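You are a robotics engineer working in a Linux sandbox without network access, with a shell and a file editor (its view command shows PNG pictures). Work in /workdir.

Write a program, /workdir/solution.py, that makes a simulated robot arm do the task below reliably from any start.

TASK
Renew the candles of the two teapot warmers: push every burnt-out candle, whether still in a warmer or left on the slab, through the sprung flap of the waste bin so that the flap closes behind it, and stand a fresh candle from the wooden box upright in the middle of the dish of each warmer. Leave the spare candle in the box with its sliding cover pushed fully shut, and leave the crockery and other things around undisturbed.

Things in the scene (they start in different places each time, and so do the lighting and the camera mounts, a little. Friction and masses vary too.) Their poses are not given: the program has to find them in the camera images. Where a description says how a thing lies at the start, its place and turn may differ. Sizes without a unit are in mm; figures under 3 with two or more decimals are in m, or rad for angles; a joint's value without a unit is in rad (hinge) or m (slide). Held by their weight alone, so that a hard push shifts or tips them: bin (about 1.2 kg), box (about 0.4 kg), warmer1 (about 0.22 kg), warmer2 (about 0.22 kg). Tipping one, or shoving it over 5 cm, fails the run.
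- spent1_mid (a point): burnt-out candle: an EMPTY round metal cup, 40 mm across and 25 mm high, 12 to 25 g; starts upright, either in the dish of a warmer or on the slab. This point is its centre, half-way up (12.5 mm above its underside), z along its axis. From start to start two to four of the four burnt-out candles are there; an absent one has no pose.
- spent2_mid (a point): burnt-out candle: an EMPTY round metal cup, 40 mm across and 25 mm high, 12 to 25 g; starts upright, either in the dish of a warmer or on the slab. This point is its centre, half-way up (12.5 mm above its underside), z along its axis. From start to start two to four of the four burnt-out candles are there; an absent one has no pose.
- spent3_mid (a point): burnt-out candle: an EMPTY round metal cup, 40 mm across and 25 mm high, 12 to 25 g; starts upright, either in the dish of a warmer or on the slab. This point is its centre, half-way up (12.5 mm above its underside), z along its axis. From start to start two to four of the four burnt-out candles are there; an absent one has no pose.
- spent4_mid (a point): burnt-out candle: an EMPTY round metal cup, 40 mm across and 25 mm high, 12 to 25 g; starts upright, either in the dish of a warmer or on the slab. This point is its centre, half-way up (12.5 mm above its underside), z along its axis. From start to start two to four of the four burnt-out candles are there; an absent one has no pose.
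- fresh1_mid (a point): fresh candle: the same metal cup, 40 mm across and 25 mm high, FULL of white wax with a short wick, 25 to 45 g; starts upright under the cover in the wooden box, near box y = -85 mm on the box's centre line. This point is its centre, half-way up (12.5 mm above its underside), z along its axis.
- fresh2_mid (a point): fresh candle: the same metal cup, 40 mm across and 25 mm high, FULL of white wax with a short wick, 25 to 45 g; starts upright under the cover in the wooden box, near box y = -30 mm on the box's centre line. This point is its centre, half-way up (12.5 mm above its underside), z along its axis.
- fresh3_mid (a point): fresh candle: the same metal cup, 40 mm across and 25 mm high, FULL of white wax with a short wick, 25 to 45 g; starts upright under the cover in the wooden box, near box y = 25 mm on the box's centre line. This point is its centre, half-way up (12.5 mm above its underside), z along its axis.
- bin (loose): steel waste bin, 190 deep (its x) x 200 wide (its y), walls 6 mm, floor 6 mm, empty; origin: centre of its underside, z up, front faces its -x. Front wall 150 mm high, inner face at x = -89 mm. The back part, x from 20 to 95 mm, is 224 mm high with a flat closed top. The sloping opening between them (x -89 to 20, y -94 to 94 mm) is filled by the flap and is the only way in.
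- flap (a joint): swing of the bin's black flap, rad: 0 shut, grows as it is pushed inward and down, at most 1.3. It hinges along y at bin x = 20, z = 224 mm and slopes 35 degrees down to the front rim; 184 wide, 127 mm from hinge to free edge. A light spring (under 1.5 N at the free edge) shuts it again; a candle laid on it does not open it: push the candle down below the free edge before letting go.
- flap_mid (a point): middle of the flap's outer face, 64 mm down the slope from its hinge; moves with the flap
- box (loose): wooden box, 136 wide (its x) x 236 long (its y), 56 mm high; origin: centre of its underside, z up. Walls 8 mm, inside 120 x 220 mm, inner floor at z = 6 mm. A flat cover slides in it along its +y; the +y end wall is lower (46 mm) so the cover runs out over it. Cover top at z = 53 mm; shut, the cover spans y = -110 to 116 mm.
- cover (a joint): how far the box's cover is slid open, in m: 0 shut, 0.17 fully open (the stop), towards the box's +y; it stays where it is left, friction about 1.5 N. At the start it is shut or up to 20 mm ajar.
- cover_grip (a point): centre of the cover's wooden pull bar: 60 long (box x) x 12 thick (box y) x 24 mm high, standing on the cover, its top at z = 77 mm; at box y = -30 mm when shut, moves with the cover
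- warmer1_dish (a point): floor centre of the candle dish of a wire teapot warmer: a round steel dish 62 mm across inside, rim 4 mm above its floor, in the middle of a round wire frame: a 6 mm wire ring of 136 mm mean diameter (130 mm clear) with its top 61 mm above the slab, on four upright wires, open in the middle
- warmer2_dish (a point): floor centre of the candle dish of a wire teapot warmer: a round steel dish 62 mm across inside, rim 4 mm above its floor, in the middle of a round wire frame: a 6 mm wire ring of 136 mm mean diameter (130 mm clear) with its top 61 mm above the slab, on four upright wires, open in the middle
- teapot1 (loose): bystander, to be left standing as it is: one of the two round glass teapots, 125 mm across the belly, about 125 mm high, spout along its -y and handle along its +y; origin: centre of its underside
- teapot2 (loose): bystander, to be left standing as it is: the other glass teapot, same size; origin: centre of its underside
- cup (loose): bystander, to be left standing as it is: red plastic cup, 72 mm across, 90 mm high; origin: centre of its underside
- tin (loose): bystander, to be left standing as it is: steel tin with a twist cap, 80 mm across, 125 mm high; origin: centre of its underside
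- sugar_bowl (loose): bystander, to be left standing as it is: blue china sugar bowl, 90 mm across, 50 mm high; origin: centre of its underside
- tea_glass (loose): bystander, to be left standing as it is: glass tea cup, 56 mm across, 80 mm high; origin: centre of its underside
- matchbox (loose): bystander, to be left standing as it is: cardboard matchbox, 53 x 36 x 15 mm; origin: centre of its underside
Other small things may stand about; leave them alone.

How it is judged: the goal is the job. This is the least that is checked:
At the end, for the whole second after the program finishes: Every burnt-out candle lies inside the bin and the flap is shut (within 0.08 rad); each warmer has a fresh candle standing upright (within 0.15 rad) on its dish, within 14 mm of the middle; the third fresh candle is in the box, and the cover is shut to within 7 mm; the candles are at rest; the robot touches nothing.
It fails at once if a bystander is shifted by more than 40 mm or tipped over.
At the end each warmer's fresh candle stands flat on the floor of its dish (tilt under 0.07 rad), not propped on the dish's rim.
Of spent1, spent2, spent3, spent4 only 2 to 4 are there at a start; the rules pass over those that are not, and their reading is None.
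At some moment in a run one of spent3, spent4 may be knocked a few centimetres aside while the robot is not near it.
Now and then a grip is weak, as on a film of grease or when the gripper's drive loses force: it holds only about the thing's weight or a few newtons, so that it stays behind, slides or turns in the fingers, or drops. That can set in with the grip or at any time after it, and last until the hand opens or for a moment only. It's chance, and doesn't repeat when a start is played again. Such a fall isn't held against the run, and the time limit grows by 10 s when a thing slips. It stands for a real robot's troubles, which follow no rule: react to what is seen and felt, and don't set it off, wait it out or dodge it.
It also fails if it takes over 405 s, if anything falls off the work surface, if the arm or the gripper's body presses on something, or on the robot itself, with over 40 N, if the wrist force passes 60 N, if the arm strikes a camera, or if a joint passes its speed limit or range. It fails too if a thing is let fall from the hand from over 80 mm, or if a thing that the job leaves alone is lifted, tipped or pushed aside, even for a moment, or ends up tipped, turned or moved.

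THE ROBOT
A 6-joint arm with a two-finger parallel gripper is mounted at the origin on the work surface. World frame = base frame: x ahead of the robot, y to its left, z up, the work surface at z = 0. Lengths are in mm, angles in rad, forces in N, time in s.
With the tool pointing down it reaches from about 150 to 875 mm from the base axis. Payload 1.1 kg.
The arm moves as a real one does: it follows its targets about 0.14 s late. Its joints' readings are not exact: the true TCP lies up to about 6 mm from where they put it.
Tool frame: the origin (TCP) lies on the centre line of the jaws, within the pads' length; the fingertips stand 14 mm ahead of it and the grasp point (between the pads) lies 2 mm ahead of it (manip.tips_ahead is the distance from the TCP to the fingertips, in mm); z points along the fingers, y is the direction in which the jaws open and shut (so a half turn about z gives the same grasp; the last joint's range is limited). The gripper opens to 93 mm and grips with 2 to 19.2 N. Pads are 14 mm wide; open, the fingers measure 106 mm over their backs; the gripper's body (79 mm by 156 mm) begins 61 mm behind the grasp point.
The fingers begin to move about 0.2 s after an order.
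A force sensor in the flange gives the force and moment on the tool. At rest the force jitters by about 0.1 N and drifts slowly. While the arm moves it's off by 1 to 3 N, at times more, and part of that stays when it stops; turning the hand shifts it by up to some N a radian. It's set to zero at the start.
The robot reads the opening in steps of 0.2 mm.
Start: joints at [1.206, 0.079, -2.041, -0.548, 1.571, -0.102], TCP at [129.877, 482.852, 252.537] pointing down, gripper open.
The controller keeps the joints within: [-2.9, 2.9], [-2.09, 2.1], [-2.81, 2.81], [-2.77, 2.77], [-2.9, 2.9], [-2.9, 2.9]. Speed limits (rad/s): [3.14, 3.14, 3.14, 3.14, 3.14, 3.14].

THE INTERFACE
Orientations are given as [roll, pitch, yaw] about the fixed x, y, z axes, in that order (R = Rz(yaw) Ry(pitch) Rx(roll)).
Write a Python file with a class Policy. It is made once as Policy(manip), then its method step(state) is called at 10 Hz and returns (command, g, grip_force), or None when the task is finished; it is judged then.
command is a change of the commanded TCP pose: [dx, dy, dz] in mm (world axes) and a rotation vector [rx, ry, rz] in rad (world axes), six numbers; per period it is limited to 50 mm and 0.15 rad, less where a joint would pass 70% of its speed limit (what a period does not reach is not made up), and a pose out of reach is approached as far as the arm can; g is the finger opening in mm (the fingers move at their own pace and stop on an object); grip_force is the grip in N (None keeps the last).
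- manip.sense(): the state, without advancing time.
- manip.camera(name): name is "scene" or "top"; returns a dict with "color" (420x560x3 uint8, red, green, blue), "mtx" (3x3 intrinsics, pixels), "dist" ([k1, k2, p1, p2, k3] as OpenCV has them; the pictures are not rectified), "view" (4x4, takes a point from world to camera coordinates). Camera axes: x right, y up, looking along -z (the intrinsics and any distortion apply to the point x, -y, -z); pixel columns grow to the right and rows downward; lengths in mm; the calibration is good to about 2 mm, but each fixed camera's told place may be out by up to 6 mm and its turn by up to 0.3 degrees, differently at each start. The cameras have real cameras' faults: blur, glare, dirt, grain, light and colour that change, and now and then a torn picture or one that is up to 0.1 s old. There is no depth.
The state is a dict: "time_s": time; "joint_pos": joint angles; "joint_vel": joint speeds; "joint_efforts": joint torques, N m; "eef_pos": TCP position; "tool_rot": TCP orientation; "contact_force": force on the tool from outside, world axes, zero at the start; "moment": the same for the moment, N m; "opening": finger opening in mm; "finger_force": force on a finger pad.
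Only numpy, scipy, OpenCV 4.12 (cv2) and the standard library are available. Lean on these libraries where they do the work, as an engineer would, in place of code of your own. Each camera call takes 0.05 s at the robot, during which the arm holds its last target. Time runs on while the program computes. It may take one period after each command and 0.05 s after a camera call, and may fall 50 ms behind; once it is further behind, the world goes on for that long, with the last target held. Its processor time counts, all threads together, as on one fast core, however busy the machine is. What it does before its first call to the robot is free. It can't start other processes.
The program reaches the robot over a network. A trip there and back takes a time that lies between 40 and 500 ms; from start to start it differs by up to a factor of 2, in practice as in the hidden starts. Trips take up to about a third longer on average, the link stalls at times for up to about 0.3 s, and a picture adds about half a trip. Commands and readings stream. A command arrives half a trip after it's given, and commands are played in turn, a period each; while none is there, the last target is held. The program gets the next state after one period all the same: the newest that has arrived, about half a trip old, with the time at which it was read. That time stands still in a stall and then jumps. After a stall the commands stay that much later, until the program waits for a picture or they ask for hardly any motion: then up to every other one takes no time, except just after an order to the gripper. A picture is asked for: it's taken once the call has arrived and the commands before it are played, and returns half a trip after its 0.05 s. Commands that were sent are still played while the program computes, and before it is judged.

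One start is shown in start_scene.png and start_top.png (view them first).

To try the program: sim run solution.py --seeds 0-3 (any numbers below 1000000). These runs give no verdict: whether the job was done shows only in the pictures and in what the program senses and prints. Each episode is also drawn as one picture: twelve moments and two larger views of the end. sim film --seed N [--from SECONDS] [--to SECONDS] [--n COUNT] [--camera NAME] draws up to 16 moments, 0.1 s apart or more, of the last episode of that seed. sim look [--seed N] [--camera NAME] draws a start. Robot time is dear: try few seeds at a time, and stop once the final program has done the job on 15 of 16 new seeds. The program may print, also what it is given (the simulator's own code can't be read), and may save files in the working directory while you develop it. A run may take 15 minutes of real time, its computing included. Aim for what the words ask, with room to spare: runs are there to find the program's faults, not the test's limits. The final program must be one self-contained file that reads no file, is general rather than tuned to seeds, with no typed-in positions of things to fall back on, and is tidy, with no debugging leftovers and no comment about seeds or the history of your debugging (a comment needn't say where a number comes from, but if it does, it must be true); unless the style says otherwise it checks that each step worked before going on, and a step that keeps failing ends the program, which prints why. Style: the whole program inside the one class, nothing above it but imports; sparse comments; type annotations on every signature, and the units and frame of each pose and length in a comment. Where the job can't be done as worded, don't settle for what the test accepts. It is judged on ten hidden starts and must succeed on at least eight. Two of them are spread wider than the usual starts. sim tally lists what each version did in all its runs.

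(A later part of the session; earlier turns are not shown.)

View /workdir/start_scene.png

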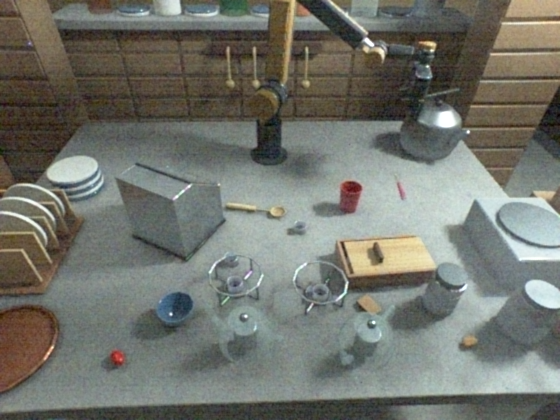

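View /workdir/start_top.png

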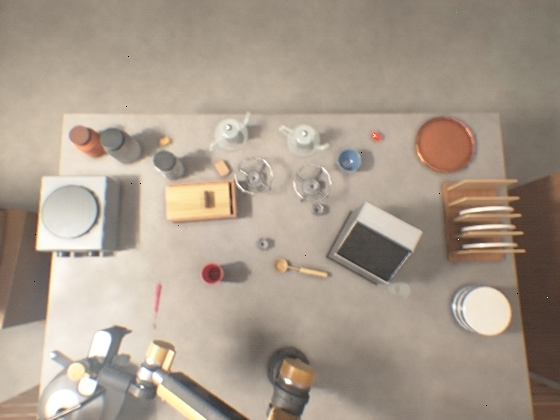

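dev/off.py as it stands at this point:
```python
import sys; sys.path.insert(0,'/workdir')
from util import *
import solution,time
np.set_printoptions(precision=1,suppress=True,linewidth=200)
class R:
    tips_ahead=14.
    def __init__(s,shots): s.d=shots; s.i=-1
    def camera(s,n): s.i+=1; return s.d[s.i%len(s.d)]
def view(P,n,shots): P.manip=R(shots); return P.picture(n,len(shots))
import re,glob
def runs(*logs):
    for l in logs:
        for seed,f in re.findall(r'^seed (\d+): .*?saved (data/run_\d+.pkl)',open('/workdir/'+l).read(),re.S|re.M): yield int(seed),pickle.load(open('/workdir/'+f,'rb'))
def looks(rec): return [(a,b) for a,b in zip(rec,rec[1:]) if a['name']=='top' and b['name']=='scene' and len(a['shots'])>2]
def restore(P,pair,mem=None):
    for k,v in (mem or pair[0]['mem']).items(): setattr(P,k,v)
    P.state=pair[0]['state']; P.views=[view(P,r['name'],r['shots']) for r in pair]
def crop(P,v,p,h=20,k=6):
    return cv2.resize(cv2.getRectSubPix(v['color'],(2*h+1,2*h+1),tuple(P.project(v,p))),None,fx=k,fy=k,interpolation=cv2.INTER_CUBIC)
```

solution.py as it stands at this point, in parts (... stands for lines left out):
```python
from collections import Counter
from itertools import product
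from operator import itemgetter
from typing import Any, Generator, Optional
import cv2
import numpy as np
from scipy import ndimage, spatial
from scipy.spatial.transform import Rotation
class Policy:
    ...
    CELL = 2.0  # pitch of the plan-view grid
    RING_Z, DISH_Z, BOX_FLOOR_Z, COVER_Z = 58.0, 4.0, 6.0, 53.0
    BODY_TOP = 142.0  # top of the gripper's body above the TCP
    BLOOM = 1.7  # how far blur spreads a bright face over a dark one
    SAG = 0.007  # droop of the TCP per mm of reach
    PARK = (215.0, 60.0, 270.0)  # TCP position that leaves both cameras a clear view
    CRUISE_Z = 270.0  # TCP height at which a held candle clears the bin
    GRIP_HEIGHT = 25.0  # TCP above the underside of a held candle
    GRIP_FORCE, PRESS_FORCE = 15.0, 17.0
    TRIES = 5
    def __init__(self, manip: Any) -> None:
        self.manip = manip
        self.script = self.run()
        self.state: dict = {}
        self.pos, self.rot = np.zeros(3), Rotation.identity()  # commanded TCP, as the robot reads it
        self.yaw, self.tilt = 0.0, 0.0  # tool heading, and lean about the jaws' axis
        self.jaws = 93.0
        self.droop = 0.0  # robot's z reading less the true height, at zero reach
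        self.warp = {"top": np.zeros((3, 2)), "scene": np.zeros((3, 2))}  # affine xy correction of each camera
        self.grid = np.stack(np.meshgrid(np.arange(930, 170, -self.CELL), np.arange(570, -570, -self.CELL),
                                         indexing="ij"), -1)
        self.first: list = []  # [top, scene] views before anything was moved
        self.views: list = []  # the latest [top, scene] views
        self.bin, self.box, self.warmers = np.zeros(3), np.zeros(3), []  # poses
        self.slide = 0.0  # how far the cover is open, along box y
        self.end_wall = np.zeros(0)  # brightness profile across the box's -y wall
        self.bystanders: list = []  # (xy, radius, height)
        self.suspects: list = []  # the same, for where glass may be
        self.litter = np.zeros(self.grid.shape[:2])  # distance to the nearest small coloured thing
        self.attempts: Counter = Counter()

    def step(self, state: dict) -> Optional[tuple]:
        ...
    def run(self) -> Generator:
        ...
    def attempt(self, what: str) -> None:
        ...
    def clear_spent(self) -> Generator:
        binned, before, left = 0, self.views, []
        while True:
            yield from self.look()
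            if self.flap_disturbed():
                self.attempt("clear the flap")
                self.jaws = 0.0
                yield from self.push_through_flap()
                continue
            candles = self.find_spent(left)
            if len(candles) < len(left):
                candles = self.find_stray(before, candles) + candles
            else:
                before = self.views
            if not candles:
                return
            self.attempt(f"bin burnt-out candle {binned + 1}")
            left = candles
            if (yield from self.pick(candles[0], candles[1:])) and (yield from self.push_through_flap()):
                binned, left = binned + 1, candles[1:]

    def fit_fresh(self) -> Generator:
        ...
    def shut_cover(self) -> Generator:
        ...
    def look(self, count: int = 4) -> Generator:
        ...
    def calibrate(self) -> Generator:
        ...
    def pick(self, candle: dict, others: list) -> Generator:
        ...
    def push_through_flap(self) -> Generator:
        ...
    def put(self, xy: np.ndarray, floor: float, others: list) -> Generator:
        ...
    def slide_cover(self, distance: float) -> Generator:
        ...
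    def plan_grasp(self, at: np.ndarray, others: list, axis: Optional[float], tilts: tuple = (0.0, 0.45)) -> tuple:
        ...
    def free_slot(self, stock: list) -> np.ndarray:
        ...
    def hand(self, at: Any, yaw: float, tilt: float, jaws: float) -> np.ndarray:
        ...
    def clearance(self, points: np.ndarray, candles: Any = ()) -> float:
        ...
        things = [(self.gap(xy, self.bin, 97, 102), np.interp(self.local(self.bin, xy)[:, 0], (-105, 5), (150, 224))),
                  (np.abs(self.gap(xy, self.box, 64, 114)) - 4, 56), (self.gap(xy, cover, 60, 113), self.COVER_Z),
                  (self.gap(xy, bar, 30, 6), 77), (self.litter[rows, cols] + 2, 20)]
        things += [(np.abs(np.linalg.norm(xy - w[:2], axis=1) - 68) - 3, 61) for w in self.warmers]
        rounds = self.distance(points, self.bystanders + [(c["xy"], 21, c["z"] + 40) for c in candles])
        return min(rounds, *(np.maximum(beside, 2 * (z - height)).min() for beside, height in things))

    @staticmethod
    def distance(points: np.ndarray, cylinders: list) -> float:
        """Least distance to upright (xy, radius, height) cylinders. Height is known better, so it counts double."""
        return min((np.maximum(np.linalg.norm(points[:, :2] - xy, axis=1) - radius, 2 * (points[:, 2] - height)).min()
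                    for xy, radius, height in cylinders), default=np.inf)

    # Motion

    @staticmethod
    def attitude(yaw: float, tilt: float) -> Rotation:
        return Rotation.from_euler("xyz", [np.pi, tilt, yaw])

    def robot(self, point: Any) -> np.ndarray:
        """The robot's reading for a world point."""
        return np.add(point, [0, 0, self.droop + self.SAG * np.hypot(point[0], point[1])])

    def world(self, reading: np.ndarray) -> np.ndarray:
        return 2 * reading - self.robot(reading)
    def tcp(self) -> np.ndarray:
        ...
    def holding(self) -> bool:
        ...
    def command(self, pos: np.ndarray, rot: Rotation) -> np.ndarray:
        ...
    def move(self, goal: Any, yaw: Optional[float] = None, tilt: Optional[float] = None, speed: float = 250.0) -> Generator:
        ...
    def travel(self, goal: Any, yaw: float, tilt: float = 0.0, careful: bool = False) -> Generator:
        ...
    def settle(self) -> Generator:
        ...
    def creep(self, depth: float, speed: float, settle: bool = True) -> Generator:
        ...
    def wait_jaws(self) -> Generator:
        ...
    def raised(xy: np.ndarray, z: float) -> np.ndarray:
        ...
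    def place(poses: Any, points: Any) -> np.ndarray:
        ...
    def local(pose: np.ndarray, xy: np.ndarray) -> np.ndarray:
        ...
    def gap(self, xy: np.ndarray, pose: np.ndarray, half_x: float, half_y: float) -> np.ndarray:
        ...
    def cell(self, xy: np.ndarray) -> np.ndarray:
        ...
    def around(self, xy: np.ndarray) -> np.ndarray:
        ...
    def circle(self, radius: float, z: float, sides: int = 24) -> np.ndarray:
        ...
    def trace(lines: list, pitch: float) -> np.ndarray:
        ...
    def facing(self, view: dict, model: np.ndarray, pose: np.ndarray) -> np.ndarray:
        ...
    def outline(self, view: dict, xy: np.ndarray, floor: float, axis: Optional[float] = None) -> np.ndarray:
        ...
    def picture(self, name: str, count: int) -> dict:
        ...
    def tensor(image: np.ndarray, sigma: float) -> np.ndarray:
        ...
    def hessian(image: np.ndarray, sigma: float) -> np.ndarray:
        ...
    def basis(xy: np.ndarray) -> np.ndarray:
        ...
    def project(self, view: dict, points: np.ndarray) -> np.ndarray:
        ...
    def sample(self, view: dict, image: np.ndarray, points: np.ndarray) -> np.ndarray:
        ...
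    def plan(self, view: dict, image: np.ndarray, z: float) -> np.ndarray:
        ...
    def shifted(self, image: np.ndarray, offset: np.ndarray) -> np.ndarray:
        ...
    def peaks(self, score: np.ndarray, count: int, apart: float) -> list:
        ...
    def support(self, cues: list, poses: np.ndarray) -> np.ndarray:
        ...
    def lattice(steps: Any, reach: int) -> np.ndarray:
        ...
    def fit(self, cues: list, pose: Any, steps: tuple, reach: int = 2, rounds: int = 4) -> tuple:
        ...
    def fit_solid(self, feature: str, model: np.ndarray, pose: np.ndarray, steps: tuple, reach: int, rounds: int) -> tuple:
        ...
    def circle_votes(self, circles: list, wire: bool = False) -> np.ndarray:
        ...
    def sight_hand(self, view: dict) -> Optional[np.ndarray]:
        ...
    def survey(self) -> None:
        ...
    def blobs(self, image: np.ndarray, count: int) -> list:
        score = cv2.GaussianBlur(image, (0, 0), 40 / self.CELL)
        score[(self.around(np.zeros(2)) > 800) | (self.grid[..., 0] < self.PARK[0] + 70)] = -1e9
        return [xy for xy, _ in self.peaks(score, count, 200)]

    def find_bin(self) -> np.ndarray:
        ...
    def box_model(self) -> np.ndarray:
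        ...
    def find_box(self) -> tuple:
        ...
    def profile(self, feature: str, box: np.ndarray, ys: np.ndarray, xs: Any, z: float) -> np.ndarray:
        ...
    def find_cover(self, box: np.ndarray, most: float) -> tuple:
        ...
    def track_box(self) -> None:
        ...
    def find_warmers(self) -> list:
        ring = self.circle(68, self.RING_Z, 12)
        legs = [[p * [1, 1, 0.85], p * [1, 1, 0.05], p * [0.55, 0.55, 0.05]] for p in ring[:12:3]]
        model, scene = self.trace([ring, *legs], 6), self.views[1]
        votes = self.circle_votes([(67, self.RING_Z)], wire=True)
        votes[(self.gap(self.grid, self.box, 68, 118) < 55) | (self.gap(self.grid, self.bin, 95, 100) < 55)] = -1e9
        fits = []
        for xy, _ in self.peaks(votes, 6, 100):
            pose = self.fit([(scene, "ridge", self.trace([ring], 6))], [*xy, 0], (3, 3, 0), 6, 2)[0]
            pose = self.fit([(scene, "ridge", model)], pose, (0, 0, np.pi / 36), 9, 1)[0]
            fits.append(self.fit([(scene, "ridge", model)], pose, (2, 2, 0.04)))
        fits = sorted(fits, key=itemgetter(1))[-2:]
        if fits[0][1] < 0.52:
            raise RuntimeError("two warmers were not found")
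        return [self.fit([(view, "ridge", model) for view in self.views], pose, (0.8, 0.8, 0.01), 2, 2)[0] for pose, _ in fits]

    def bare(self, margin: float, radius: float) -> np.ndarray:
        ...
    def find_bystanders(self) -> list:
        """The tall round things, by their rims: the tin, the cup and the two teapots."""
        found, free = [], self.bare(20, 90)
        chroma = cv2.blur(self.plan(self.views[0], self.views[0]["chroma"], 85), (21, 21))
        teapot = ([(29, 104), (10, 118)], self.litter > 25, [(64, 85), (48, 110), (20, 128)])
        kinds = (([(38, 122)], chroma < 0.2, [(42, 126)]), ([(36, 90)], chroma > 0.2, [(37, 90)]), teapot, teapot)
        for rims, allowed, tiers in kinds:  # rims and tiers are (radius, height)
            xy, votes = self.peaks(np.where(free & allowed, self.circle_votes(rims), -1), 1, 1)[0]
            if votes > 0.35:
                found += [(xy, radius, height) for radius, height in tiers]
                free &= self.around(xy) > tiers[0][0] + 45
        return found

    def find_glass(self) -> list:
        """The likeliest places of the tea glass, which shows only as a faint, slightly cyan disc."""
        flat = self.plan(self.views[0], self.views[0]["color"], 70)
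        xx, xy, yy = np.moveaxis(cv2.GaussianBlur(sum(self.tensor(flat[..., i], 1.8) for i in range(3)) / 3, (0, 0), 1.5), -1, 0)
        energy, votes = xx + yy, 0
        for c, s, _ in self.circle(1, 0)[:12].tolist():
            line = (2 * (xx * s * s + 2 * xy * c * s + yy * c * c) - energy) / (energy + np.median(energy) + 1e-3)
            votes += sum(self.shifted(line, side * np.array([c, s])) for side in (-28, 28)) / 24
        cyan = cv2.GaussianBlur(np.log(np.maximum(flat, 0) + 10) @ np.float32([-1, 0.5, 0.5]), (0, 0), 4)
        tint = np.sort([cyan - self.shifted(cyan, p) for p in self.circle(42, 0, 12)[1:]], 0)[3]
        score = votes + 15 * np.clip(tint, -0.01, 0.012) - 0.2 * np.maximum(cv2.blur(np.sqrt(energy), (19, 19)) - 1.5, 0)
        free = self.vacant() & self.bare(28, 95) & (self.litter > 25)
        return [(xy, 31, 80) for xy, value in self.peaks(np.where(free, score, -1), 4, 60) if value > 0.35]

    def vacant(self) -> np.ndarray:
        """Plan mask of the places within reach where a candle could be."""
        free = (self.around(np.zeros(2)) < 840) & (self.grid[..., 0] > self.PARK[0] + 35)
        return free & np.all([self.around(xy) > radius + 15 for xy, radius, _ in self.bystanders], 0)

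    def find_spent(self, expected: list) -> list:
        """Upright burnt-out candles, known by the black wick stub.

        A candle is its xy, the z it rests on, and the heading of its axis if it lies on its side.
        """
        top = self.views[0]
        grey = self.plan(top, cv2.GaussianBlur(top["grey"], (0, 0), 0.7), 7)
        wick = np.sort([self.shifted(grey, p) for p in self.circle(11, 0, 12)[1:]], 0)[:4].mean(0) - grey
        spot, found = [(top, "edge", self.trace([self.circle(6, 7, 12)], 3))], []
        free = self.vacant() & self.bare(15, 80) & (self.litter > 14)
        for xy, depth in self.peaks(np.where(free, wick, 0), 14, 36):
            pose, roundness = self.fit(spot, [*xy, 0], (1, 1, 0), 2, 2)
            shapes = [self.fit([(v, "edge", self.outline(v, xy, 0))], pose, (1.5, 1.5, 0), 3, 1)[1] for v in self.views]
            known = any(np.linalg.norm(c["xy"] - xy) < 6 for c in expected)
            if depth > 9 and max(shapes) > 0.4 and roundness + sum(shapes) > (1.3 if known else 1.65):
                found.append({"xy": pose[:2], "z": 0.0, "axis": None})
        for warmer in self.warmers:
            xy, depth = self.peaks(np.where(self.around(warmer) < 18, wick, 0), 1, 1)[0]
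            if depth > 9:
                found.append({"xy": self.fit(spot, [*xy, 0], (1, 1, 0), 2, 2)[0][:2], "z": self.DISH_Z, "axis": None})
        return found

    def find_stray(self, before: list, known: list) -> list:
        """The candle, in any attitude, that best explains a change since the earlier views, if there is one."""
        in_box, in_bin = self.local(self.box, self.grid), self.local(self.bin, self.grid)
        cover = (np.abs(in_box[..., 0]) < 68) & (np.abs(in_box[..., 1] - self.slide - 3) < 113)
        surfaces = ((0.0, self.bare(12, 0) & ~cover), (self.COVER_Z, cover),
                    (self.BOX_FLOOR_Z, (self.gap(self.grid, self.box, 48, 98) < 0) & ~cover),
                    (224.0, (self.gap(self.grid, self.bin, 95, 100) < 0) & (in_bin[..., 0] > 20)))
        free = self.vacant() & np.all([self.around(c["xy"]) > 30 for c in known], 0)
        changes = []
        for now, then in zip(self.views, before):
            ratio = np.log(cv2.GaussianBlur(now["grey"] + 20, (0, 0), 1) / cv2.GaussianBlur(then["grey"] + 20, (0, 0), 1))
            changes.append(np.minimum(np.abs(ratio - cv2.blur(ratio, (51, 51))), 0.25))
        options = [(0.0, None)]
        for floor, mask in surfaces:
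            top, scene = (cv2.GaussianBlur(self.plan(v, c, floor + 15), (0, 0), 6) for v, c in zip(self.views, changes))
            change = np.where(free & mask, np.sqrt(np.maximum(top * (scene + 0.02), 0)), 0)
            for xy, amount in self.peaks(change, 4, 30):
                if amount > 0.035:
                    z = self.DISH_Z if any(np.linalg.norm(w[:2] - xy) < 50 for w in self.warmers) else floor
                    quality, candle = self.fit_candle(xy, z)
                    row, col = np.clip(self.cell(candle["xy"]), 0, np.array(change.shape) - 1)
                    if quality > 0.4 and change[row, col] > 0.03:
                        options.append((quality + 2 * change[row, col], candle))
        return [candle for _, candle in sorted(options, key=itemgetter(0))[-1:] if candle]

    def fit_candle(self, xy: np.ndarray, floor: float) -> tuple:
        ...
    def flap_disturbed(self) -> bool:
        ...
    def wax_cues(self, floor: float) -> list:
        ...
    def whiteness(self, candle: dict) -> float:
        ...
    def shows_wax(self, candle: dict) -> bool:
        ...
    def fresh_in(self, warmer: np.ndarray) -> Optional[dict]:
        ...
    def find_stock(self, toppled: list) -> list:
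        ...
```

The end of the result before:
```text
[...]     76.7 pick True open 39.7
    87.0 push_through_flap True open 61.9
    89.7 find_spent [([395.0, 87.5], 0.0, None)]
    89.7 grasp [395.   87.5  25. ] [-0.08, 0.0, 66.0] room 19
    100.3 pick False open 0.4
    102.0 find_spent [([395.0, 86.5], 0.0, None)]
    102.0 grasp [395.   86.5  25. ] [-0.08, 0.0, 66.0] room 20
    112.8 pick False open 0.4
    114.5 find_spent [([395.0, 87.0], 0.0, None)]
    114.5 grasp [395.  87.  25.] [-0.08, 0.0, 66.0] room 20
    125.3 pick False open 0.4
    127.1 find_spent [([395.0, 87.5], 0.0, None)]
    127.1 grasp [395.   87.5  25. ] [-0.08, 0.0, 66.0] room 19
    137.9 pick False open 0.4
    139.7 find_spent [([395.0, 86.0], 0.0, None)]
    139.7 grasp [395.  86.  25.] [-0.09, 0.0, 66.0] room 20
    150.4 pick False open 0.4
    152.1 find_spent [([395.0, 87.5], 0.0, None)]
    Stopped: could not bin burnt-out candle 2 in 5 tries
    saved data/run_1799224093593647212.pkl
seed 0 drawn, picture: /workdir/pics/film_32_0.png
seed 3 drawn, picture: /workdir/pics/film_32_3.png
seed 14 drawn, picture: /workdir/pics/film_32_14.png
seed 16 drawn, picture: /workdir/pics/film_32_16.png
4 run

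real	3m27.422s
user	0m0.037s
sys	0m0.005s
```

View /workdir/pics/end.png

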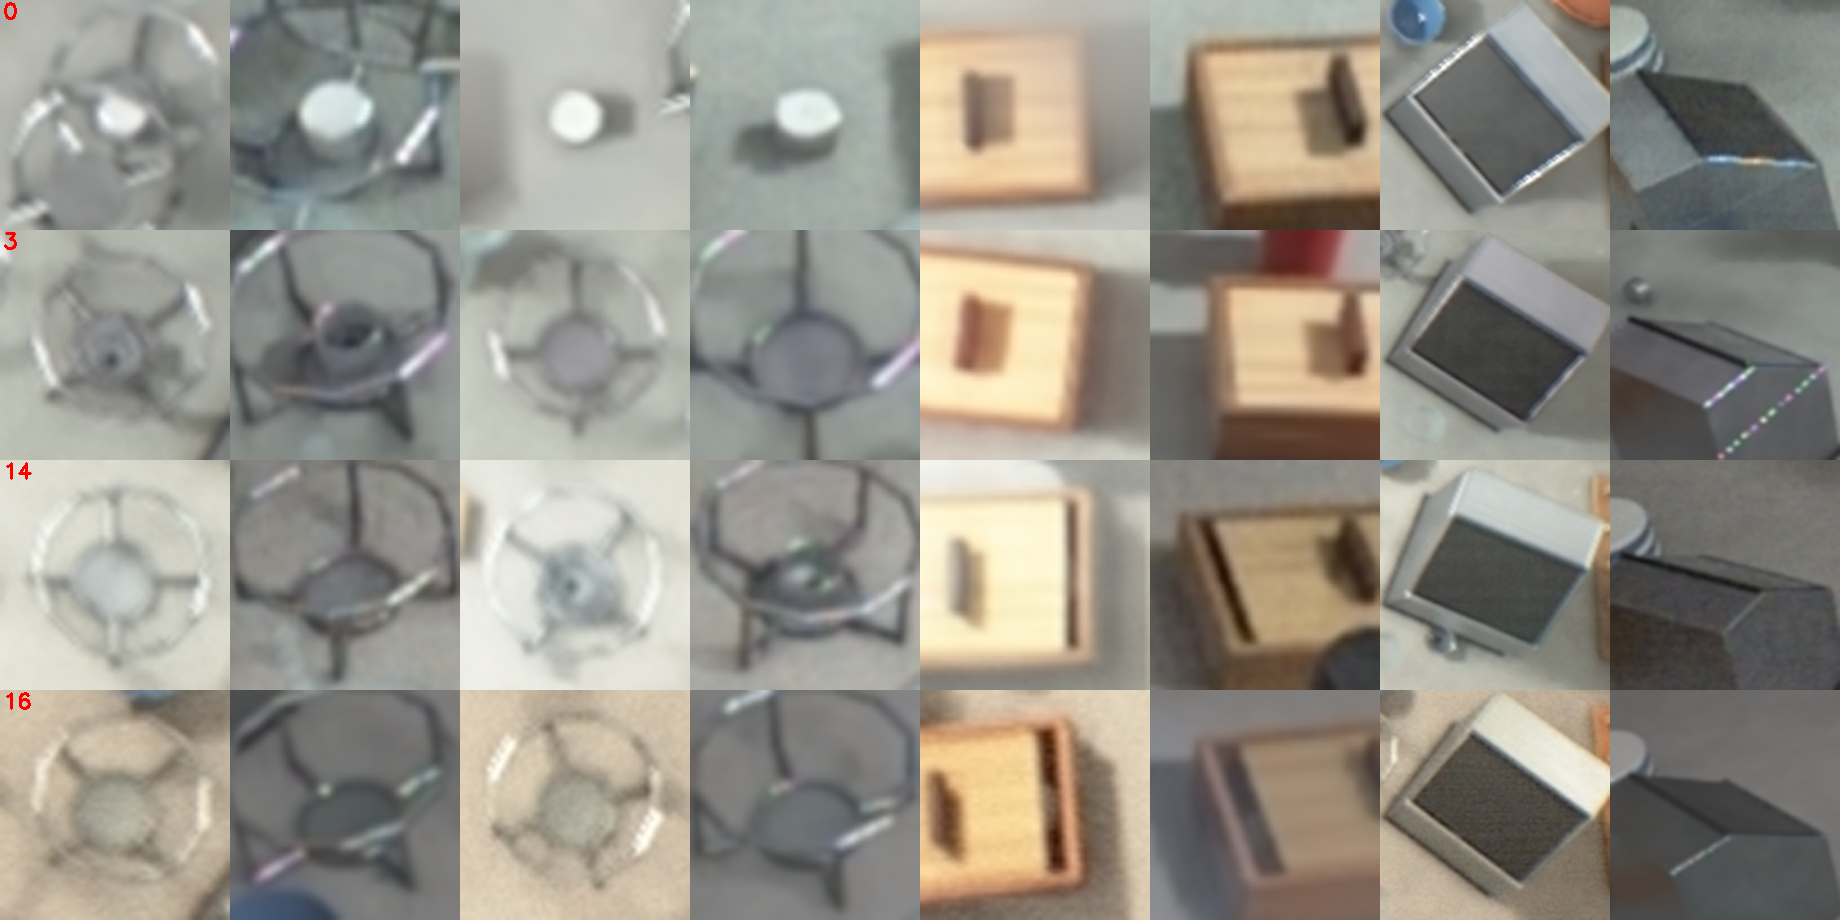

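```bash
cd /workdir/dev; cat > t14.py <<'E'
from off import *
want={0:[53,75,153],3:[54],14:[50,75],16:[48,65]}
ims=[]
for seed,(rec,track) in runs('r3.log'):
    for pair in looks(rec):
        if any(abs(pair[0]['t']-t)<1.1 for t in want[seed]):
            P=solution.Policy(None); restore(P,pair)
            a=np.hstack([cv2.resize(P.views[0]['color'][140:350,170:450],None,fx=2,fy=2,interpolation=cv2.INTER_CUBIC),cv2.resize(P.views[1]['color'][140:350,120:400],None,fx=2,fy=2,interpolation=cv2.INTER_CUBIC)])
            cv2.putText(a,f'{seed} {pair[0]["t"]:.0f}',(3,18),0,.7,(255,0,0),2); ims.append(a)
save('o0',grid(ims,2))
E
python3 t14.py
```

View /workdir/pics/o0.png

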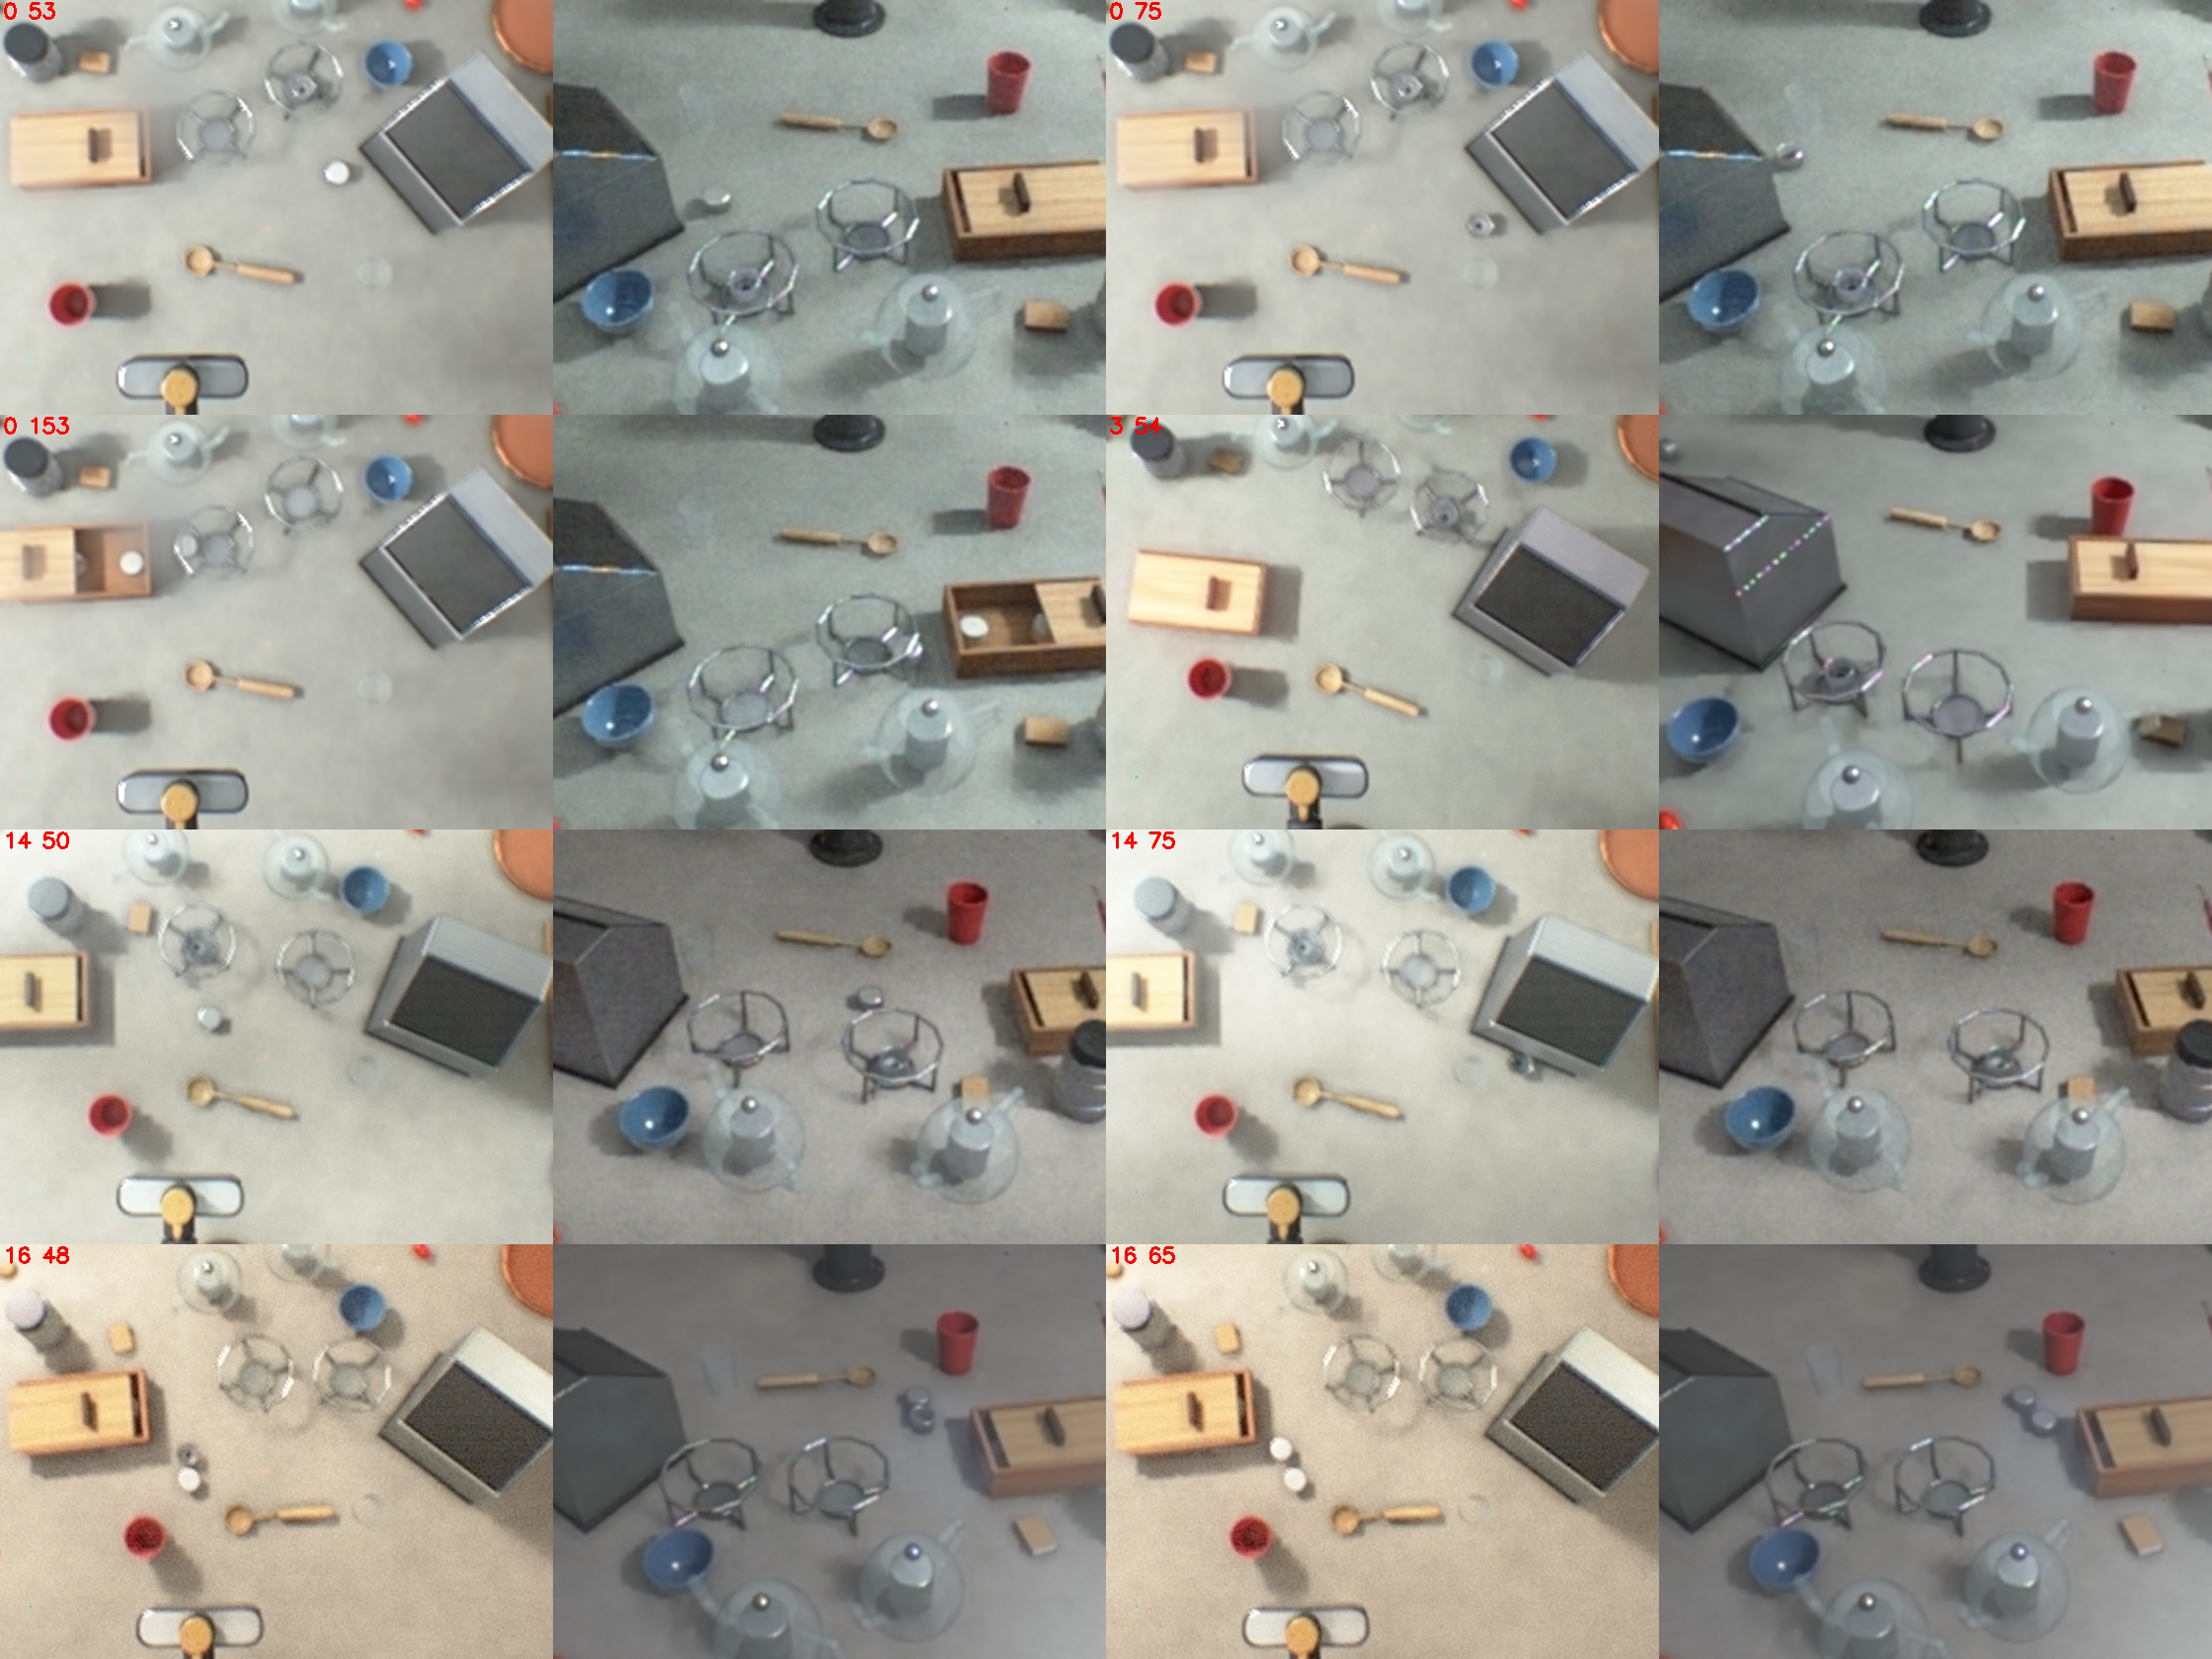

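```bash
cd /workdir; python3 - <<'E'
s=open('solution.py').read()
def rep(a,b,c=1):
    global s
    assert s.count(a)>=1,a
    s=s.replace(a,b)
def between(a,b,new):
    global s
    i=s.index(a); j=s.index(b,i) if b else len(s); s=s[:i]+new+s[j:]
rep('''np.arange(930, 170, -self.CELL), np.arange(570, -570, -self.CELL),
                                         indexing="ij"), -1)
''','''np.arange(930, 30, -self.CELL), np.arange(680, -680, -self.CELL),
                                         indexing="ij"), -1)
        self.ahead = (self.grid[..., 0] > self.PARK[0] + 30) & (np.abs(self.grid[..., 1]) < 570)  # the working area
''')
rep("(self.grid[..., 0] < self.PARK[0] + 70)] = -1e9","(self.grid[..., 0] < self.PARK[0] + 70) | ~self.ahead] = -1e9")
rep("votes[(self.gap(self.grid, self.box, 68, 118) < 55) | (self.gap(self.grid, self.bin, 95, 100) < 55)] = -1e9","votes[~(self.ahead & self.bare(55, 0))] = -1e9")
rep("found, free = [], self.bare(20, 90)","found, free = [], self.bare(20, 90) & (self.grid[..., 0] > self.PARK[0] - 40) & (np.abs(self.grid[..., 1]) < 570)")
rep("free = self.vacant() & self.bare(28, 95)","free = self.ahead & self.vacant() & self.bare(28, 95)")
rep("free = self.vacant() & self.bare(15, 80)","free = self.ahead & self.vacant() & self.bare(15, 80)")
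rep("free = (self.around(np.zeros(2)) < 840) & (self.grid[..., 0] > self.PARK[0] + 35)","free = np.abs(self.around(np.zeros(2)) - 510) < 330")
between("            candles = self.find_spent(left)","            if not candles:",'''            candles = self.find_spent(left)
            unmoved = [c for c in candles if self.among(c, left)]
            strays = self.find_stray(before, unmoved) if len(unmoved) < len(left) else []
            if strays:
                candles = ([c for c in candles if self.among(c, strays)] or strays) + unmoved
            else:
                before = self.views
''')
rep('''            known = any(np.linalg.norm(c["xy"] - xy) < 6 for c in expected)
            if depth > 9 and max(shapes) > 0.4 and roundness + sum(shapes) > (1.3 if known else 1.65):
                found.append({"xy": pose[:2], "z": 0.0, "axis": None})
''','''            candle = {"xy": pose[:2], "z": 0.0, "axis": None}
            if depth > 9 and max(shapes) > 0.4 and roundness + sum(shapes) > (1.3 if self.among(candle, expected) else 1.65):
                found.append(candle)
''')
rep('''    def find_stray(''','''    @staticmethod
    def among(candle: dict, candles: list) -> bool:
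        return any(np.linalg.norm(other["xy"] - candle["xy"]) < 9 for other in candles)

    def find_stray(''')
open('solution.py','w').write(s)
E
cd dev; cat > t15.py <<'E'
from off import *
want={0:[53,75,153],3:[54],14:[50,75],16:[48,65]}
ims=[]
class Q(solution.Policy):
    def fit_candle(s,xy,z):
        q,c=super().fit_candle(xy,z); 
        pv=[s.support([(v,'edge',s.outline(v,c['xy'],z,c['axis']))],np.r_[c['xy'],0][None])[0] for v in s.views]
        pb=[s.support([(v,'edge',s.outline(v,c['xy'],z,c['axis']))],np.r_[c['xy'],0][None])[0] for v in s.bef]
        print('     ',xy,z,'%.2f'%q,c['xy'],c['axis'],np.round(pv,2).tolist(),'before',np.round(pb,2).tolist(),'white',np.round(s.whiteness(c),2).tolist()); return q,c
for seed,(rec,track) in runs('r3.log'):
    L=looks(rec)
    for prev,pair in zip(L,L[1:]):
        if any(abs(pair[0]['t']-t)<1.1 for t in want[seed]):
            P=Q(None); restore(P,prev); P.bef=P.views; restore(P,pair); t=time.time(); print(seed,pair[0]['t']); r=P.find_stray(P.bef,[]); print('  ->',r,'%.1f'%(time.time()-t))
            if r: ims+=[crop(P,v,np.r_[r[0]['xy'],15],15,7) for v in P.views]
save('o0',grid(ims,8))
E
OMP_NUM_THREADS=1 python3 t15.py
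```

View /workdir/pics/o0.png

```text
0 52.9667
      [ 520. -196.] 0.0 1.01 [ 521.5 -199.8] None [1.51, 0.52] before [-0.2, -0.05] white [0.3400000035762787, 0.09000000357627869]
      [ 532. -224.] 0.0 1.01 [ 521.5 -199.2] None [1.47, 0.55] before [-0.2, -0.04] white [0.3400000035762787, 0.10000000149011612]
      [ 508. -166.] 0.0 0.52 [ 525.2 -191.5] 2.6179938779914944 [0.66, 0.38] before [-0.12, 0.1] white [0.30000001192092896, 0.09000000357627869]
      [ 550. -198.] 0.0 0.91 [ 524.5 -199.5] None [1.25, 0.56] before [-0.22, -0.0] white [0.33000001311302185, 0.10000000149011612]
  -> [{'xy': array([ 521.5, -199.8]), 'z': 0.0, 'axis': None}] 0.8
0 75.15
      [ 532. -226.] 0.0 0.31 [ 521.5 -250.8] 2.0943951023931953 [0.13, 0.48] before [0.09, 0.33] white [-0.009999999776482582, 0.0]
      [ 530. -196.] 0.0 0.17 [ 531.5 -220. ] None [0.22, 0.13] before [-0.2, -0.08] white [0.019999999552965164, 0.009999999776482582]
      [ 436. -286.] 0.0 0.48 [ 424.  -264.2] None [0.54, 0.43] before [0.03, 0.06] white [-0.07000000029802322, -0.05000000074505806]
      [ 432. -256.] 0.0 0.51 [ 424.5 -264.2] None [0.52, 0.44] before [0.03, 0.07] white [-0.07000000029802322, -0.05000000074505806]
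  -> [{'xy': array([ 424.5, -264.2]), 'z': 0.0, 'axis': None}] 0.8
0 153.2417
      [600.  88.] 0.0 0.81 [600.8  79. ] None [1.27, 0.36] before [0.27, -0.15] white [0.23999999463558197, 0.38999998569488525]
      [608.  54.] 4.0 0.75 [599.  78.] None [1.32, 0.29] before [0.33, 0.14] white [0.25, 0.3199999928474426]
      [578.  66.] 4.0 0.80 [599.  78.] None [1.32, 0.29] before [0.33, 0.14] white [0.25, 0.3199999928474426]
      [630.  76.] 0.0 0.72 [604.5  80.5] None [0.96, 0.48] before [0.14, -0.16] white [0.18000000715255737, 0.44999998807907104]
      [568. 236.] 6.0 0.48 [577.8 244.2] 1.5707963267948966 [0.28, 0.68] before [-0.17, 0.34] white [-0.20999999344348907, -0.3199999928474426]
      [580. 208.] 6.0 0.90 [571.  182.5] None [1.1, 0.7] before [0.82, 0.65] white [0.49000000953674316, 0.8299999833106995]
      [538. 234.] 6.0 0.43 [529.  248.2] 0.0 [0.85, 0.0] before [0.96, -0.19] white [-0.3499999940395355, -0.27000001072883606]
      [598. 234.] 6.0 0.47 [577.8 244.5] 1.5707963267948966 [0.27, 0.68] before [-0.17, 0.34] white [-0.20999999344348907, -0.3100000023841858]
  -> [{'xy': array([600.8,  79. ]), 'z': 0.0, 'axis': None}] 1.3
3 54.4917
      [486.  68.] 0.0 0.39 [482.2  77. ] 1.5707963267948966 [0.44, 0.34] before [0.27, -0.12] white [0.009999999776482582, 0.009999999776482582]
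      [490.  38.] 0.0 0.11 [511.8  63.5] 0.2617993877991494 [0.08, 0.15] before [0.11, 0.08] white [0.0, 0.009999999776482582]
      [  70. -588.] 0.0 0.59 [  68.5 -586.5] 0.0 [0.6, 0.58] before [0.02, -0.05] white [-0.029999999329447746, -0.10000000149011612]
      [460.  84.] 0.0 0.41 [478.  106.5] 1.5707963267948966 [0.49, 0.33] before [0.04, -0.05] white [-0.029999999329447746, -0.009999999776482582]
  -> [{'xy': array([  68.5, -586.5]), 'z': 0.0, 'axis': np.float64(0.0)}] 0.8
14 50.1583
      [ 476. -122.] 0.0 0.35 [ 481.2 -139.2] None [0.09, 0.61] before [-0.11, 0.38] white [-0.019999999552965164, -0.10999999940395355]
      [468.   6.] 0.0 0.50 [473.2  31.5] 2.8797932657906435 [0.7, 0.29] before [-0.09, 0.03] white [0.10999999940395355, 0.009999999776482582]
      [ 464. -150.] 0.0 0.35 [ 481.2 -139.5] None [0.08, 0.63] before [-0.12, 0.4] white [-0.019999999552965164, -0.10999999940395355]
      [ 504. -110.] 0.0 0.50 [ 529.5 -125.8] 2.6179938779914944 [0.42, 0.58] before [0.4, 0.27] white [-0.07999999821186066, 0.10999999940395355]
  -> [{'xy': array([473.2,  31.5]), 'z': 0.0, 'axis': np.float64(2.8797932657906435)}] 0.9
14 75.4917
      [468.   6.] 0.0 0.13 [483.    8.2] 0.0 [0.11, 0.15] before [-0.04, 0.19] white [0.009999999776482582, 0.009999999776482582]
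      [490.  28.] 0.0 0.16 [503.5  10.8] 2.0943951023931953 [-0.03, 0.36] before [-0.08, 0.48] white [-0.009999999776482582, 0.009999999776482582]
      [442.  22.] 0.0 0.15 [424.  37.] 0.7853981633974483 [0.11, 0.2] before [-0.0, 0.08] white [-0.0, -0.009999999776482582]
      [ 398. -344.] 0.0 0.41 [ 398.  -339.5] 1.5707963267948966 [0.77, 0.05] before [-0.07, 0.03] white [-0.4300000071525574, -0.009999999776482582]
      [520. 348.] 53.0 0.40 [538.8 344.2] 1.5707963267948966 [0.01, 0.8] before [0.07, 0.72] white [-0.10000000149011612, -1.1299999952316284]
  -> [{'xy': array([ 398. , -339.5]), 'z': 0.0, 'axis': np.float64(1.5707963267948966)}] 1.0
16 48.175
      [424. -20.] 0.0 0.13 [420.2 -25.2] 0.2617993877991494 [0.17, 0.08] before [-0.09, 0.05] white [-0.009999999776482582, 0.0]
      [420.  80.] 0.0 0.94 [421.5 101.8] None [1.56, 0.22] before [-0.15, -0.09] white [0.4000000059604645, 0.03999999910593033]
      [408. -46.] 0.0 0.13 [420. -25.] 0.2617993877991494 [0.17, 0.08] before [-0.1, 0.05] white [-0.009999999776482582, 0.0]
      [454. -16.] 0.0 0.16 [467.5  -4. ] None [0.24, 0.08] before [0.09, -0.09] white [-0.009999999776482582, -0.0]
  -> [{'xy': array([421.5, 101.8]), 'z': 0.0, 'axis': None}] 0.8
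16 65.2583
      [478. 122.] 0.0 1.05 [480.2 126.5] None [1.64, 0.45] before [-0.27, -0.26] white [0.550000011920929, 0.3100000023841858]
      [458.  84.] 0.0 0.34 [435.5 103.5] 1.832595714594046 [0.28, 0.4] before [0.25, 0.26] white [0.12999999523162842, 0.07999999821186066]
      [504. 138.] 0.0 1.04 [480.  126.8] None [1.63, 0.46] before [-0.29, -0.26] white [0.550000011920929, 0.3100000023841858]
      [488.  92.] 0.0 0.46 [483.5 117.5] 0.7853981633974483 [0.51, 0.42] before [-0.2, -0.1] white [0.28999999165534973, 0.20999999344348907]
  -> [{'xy': array([480.2, 126.5]), 'z': 0.0, 'axis': None}] 0.8
```

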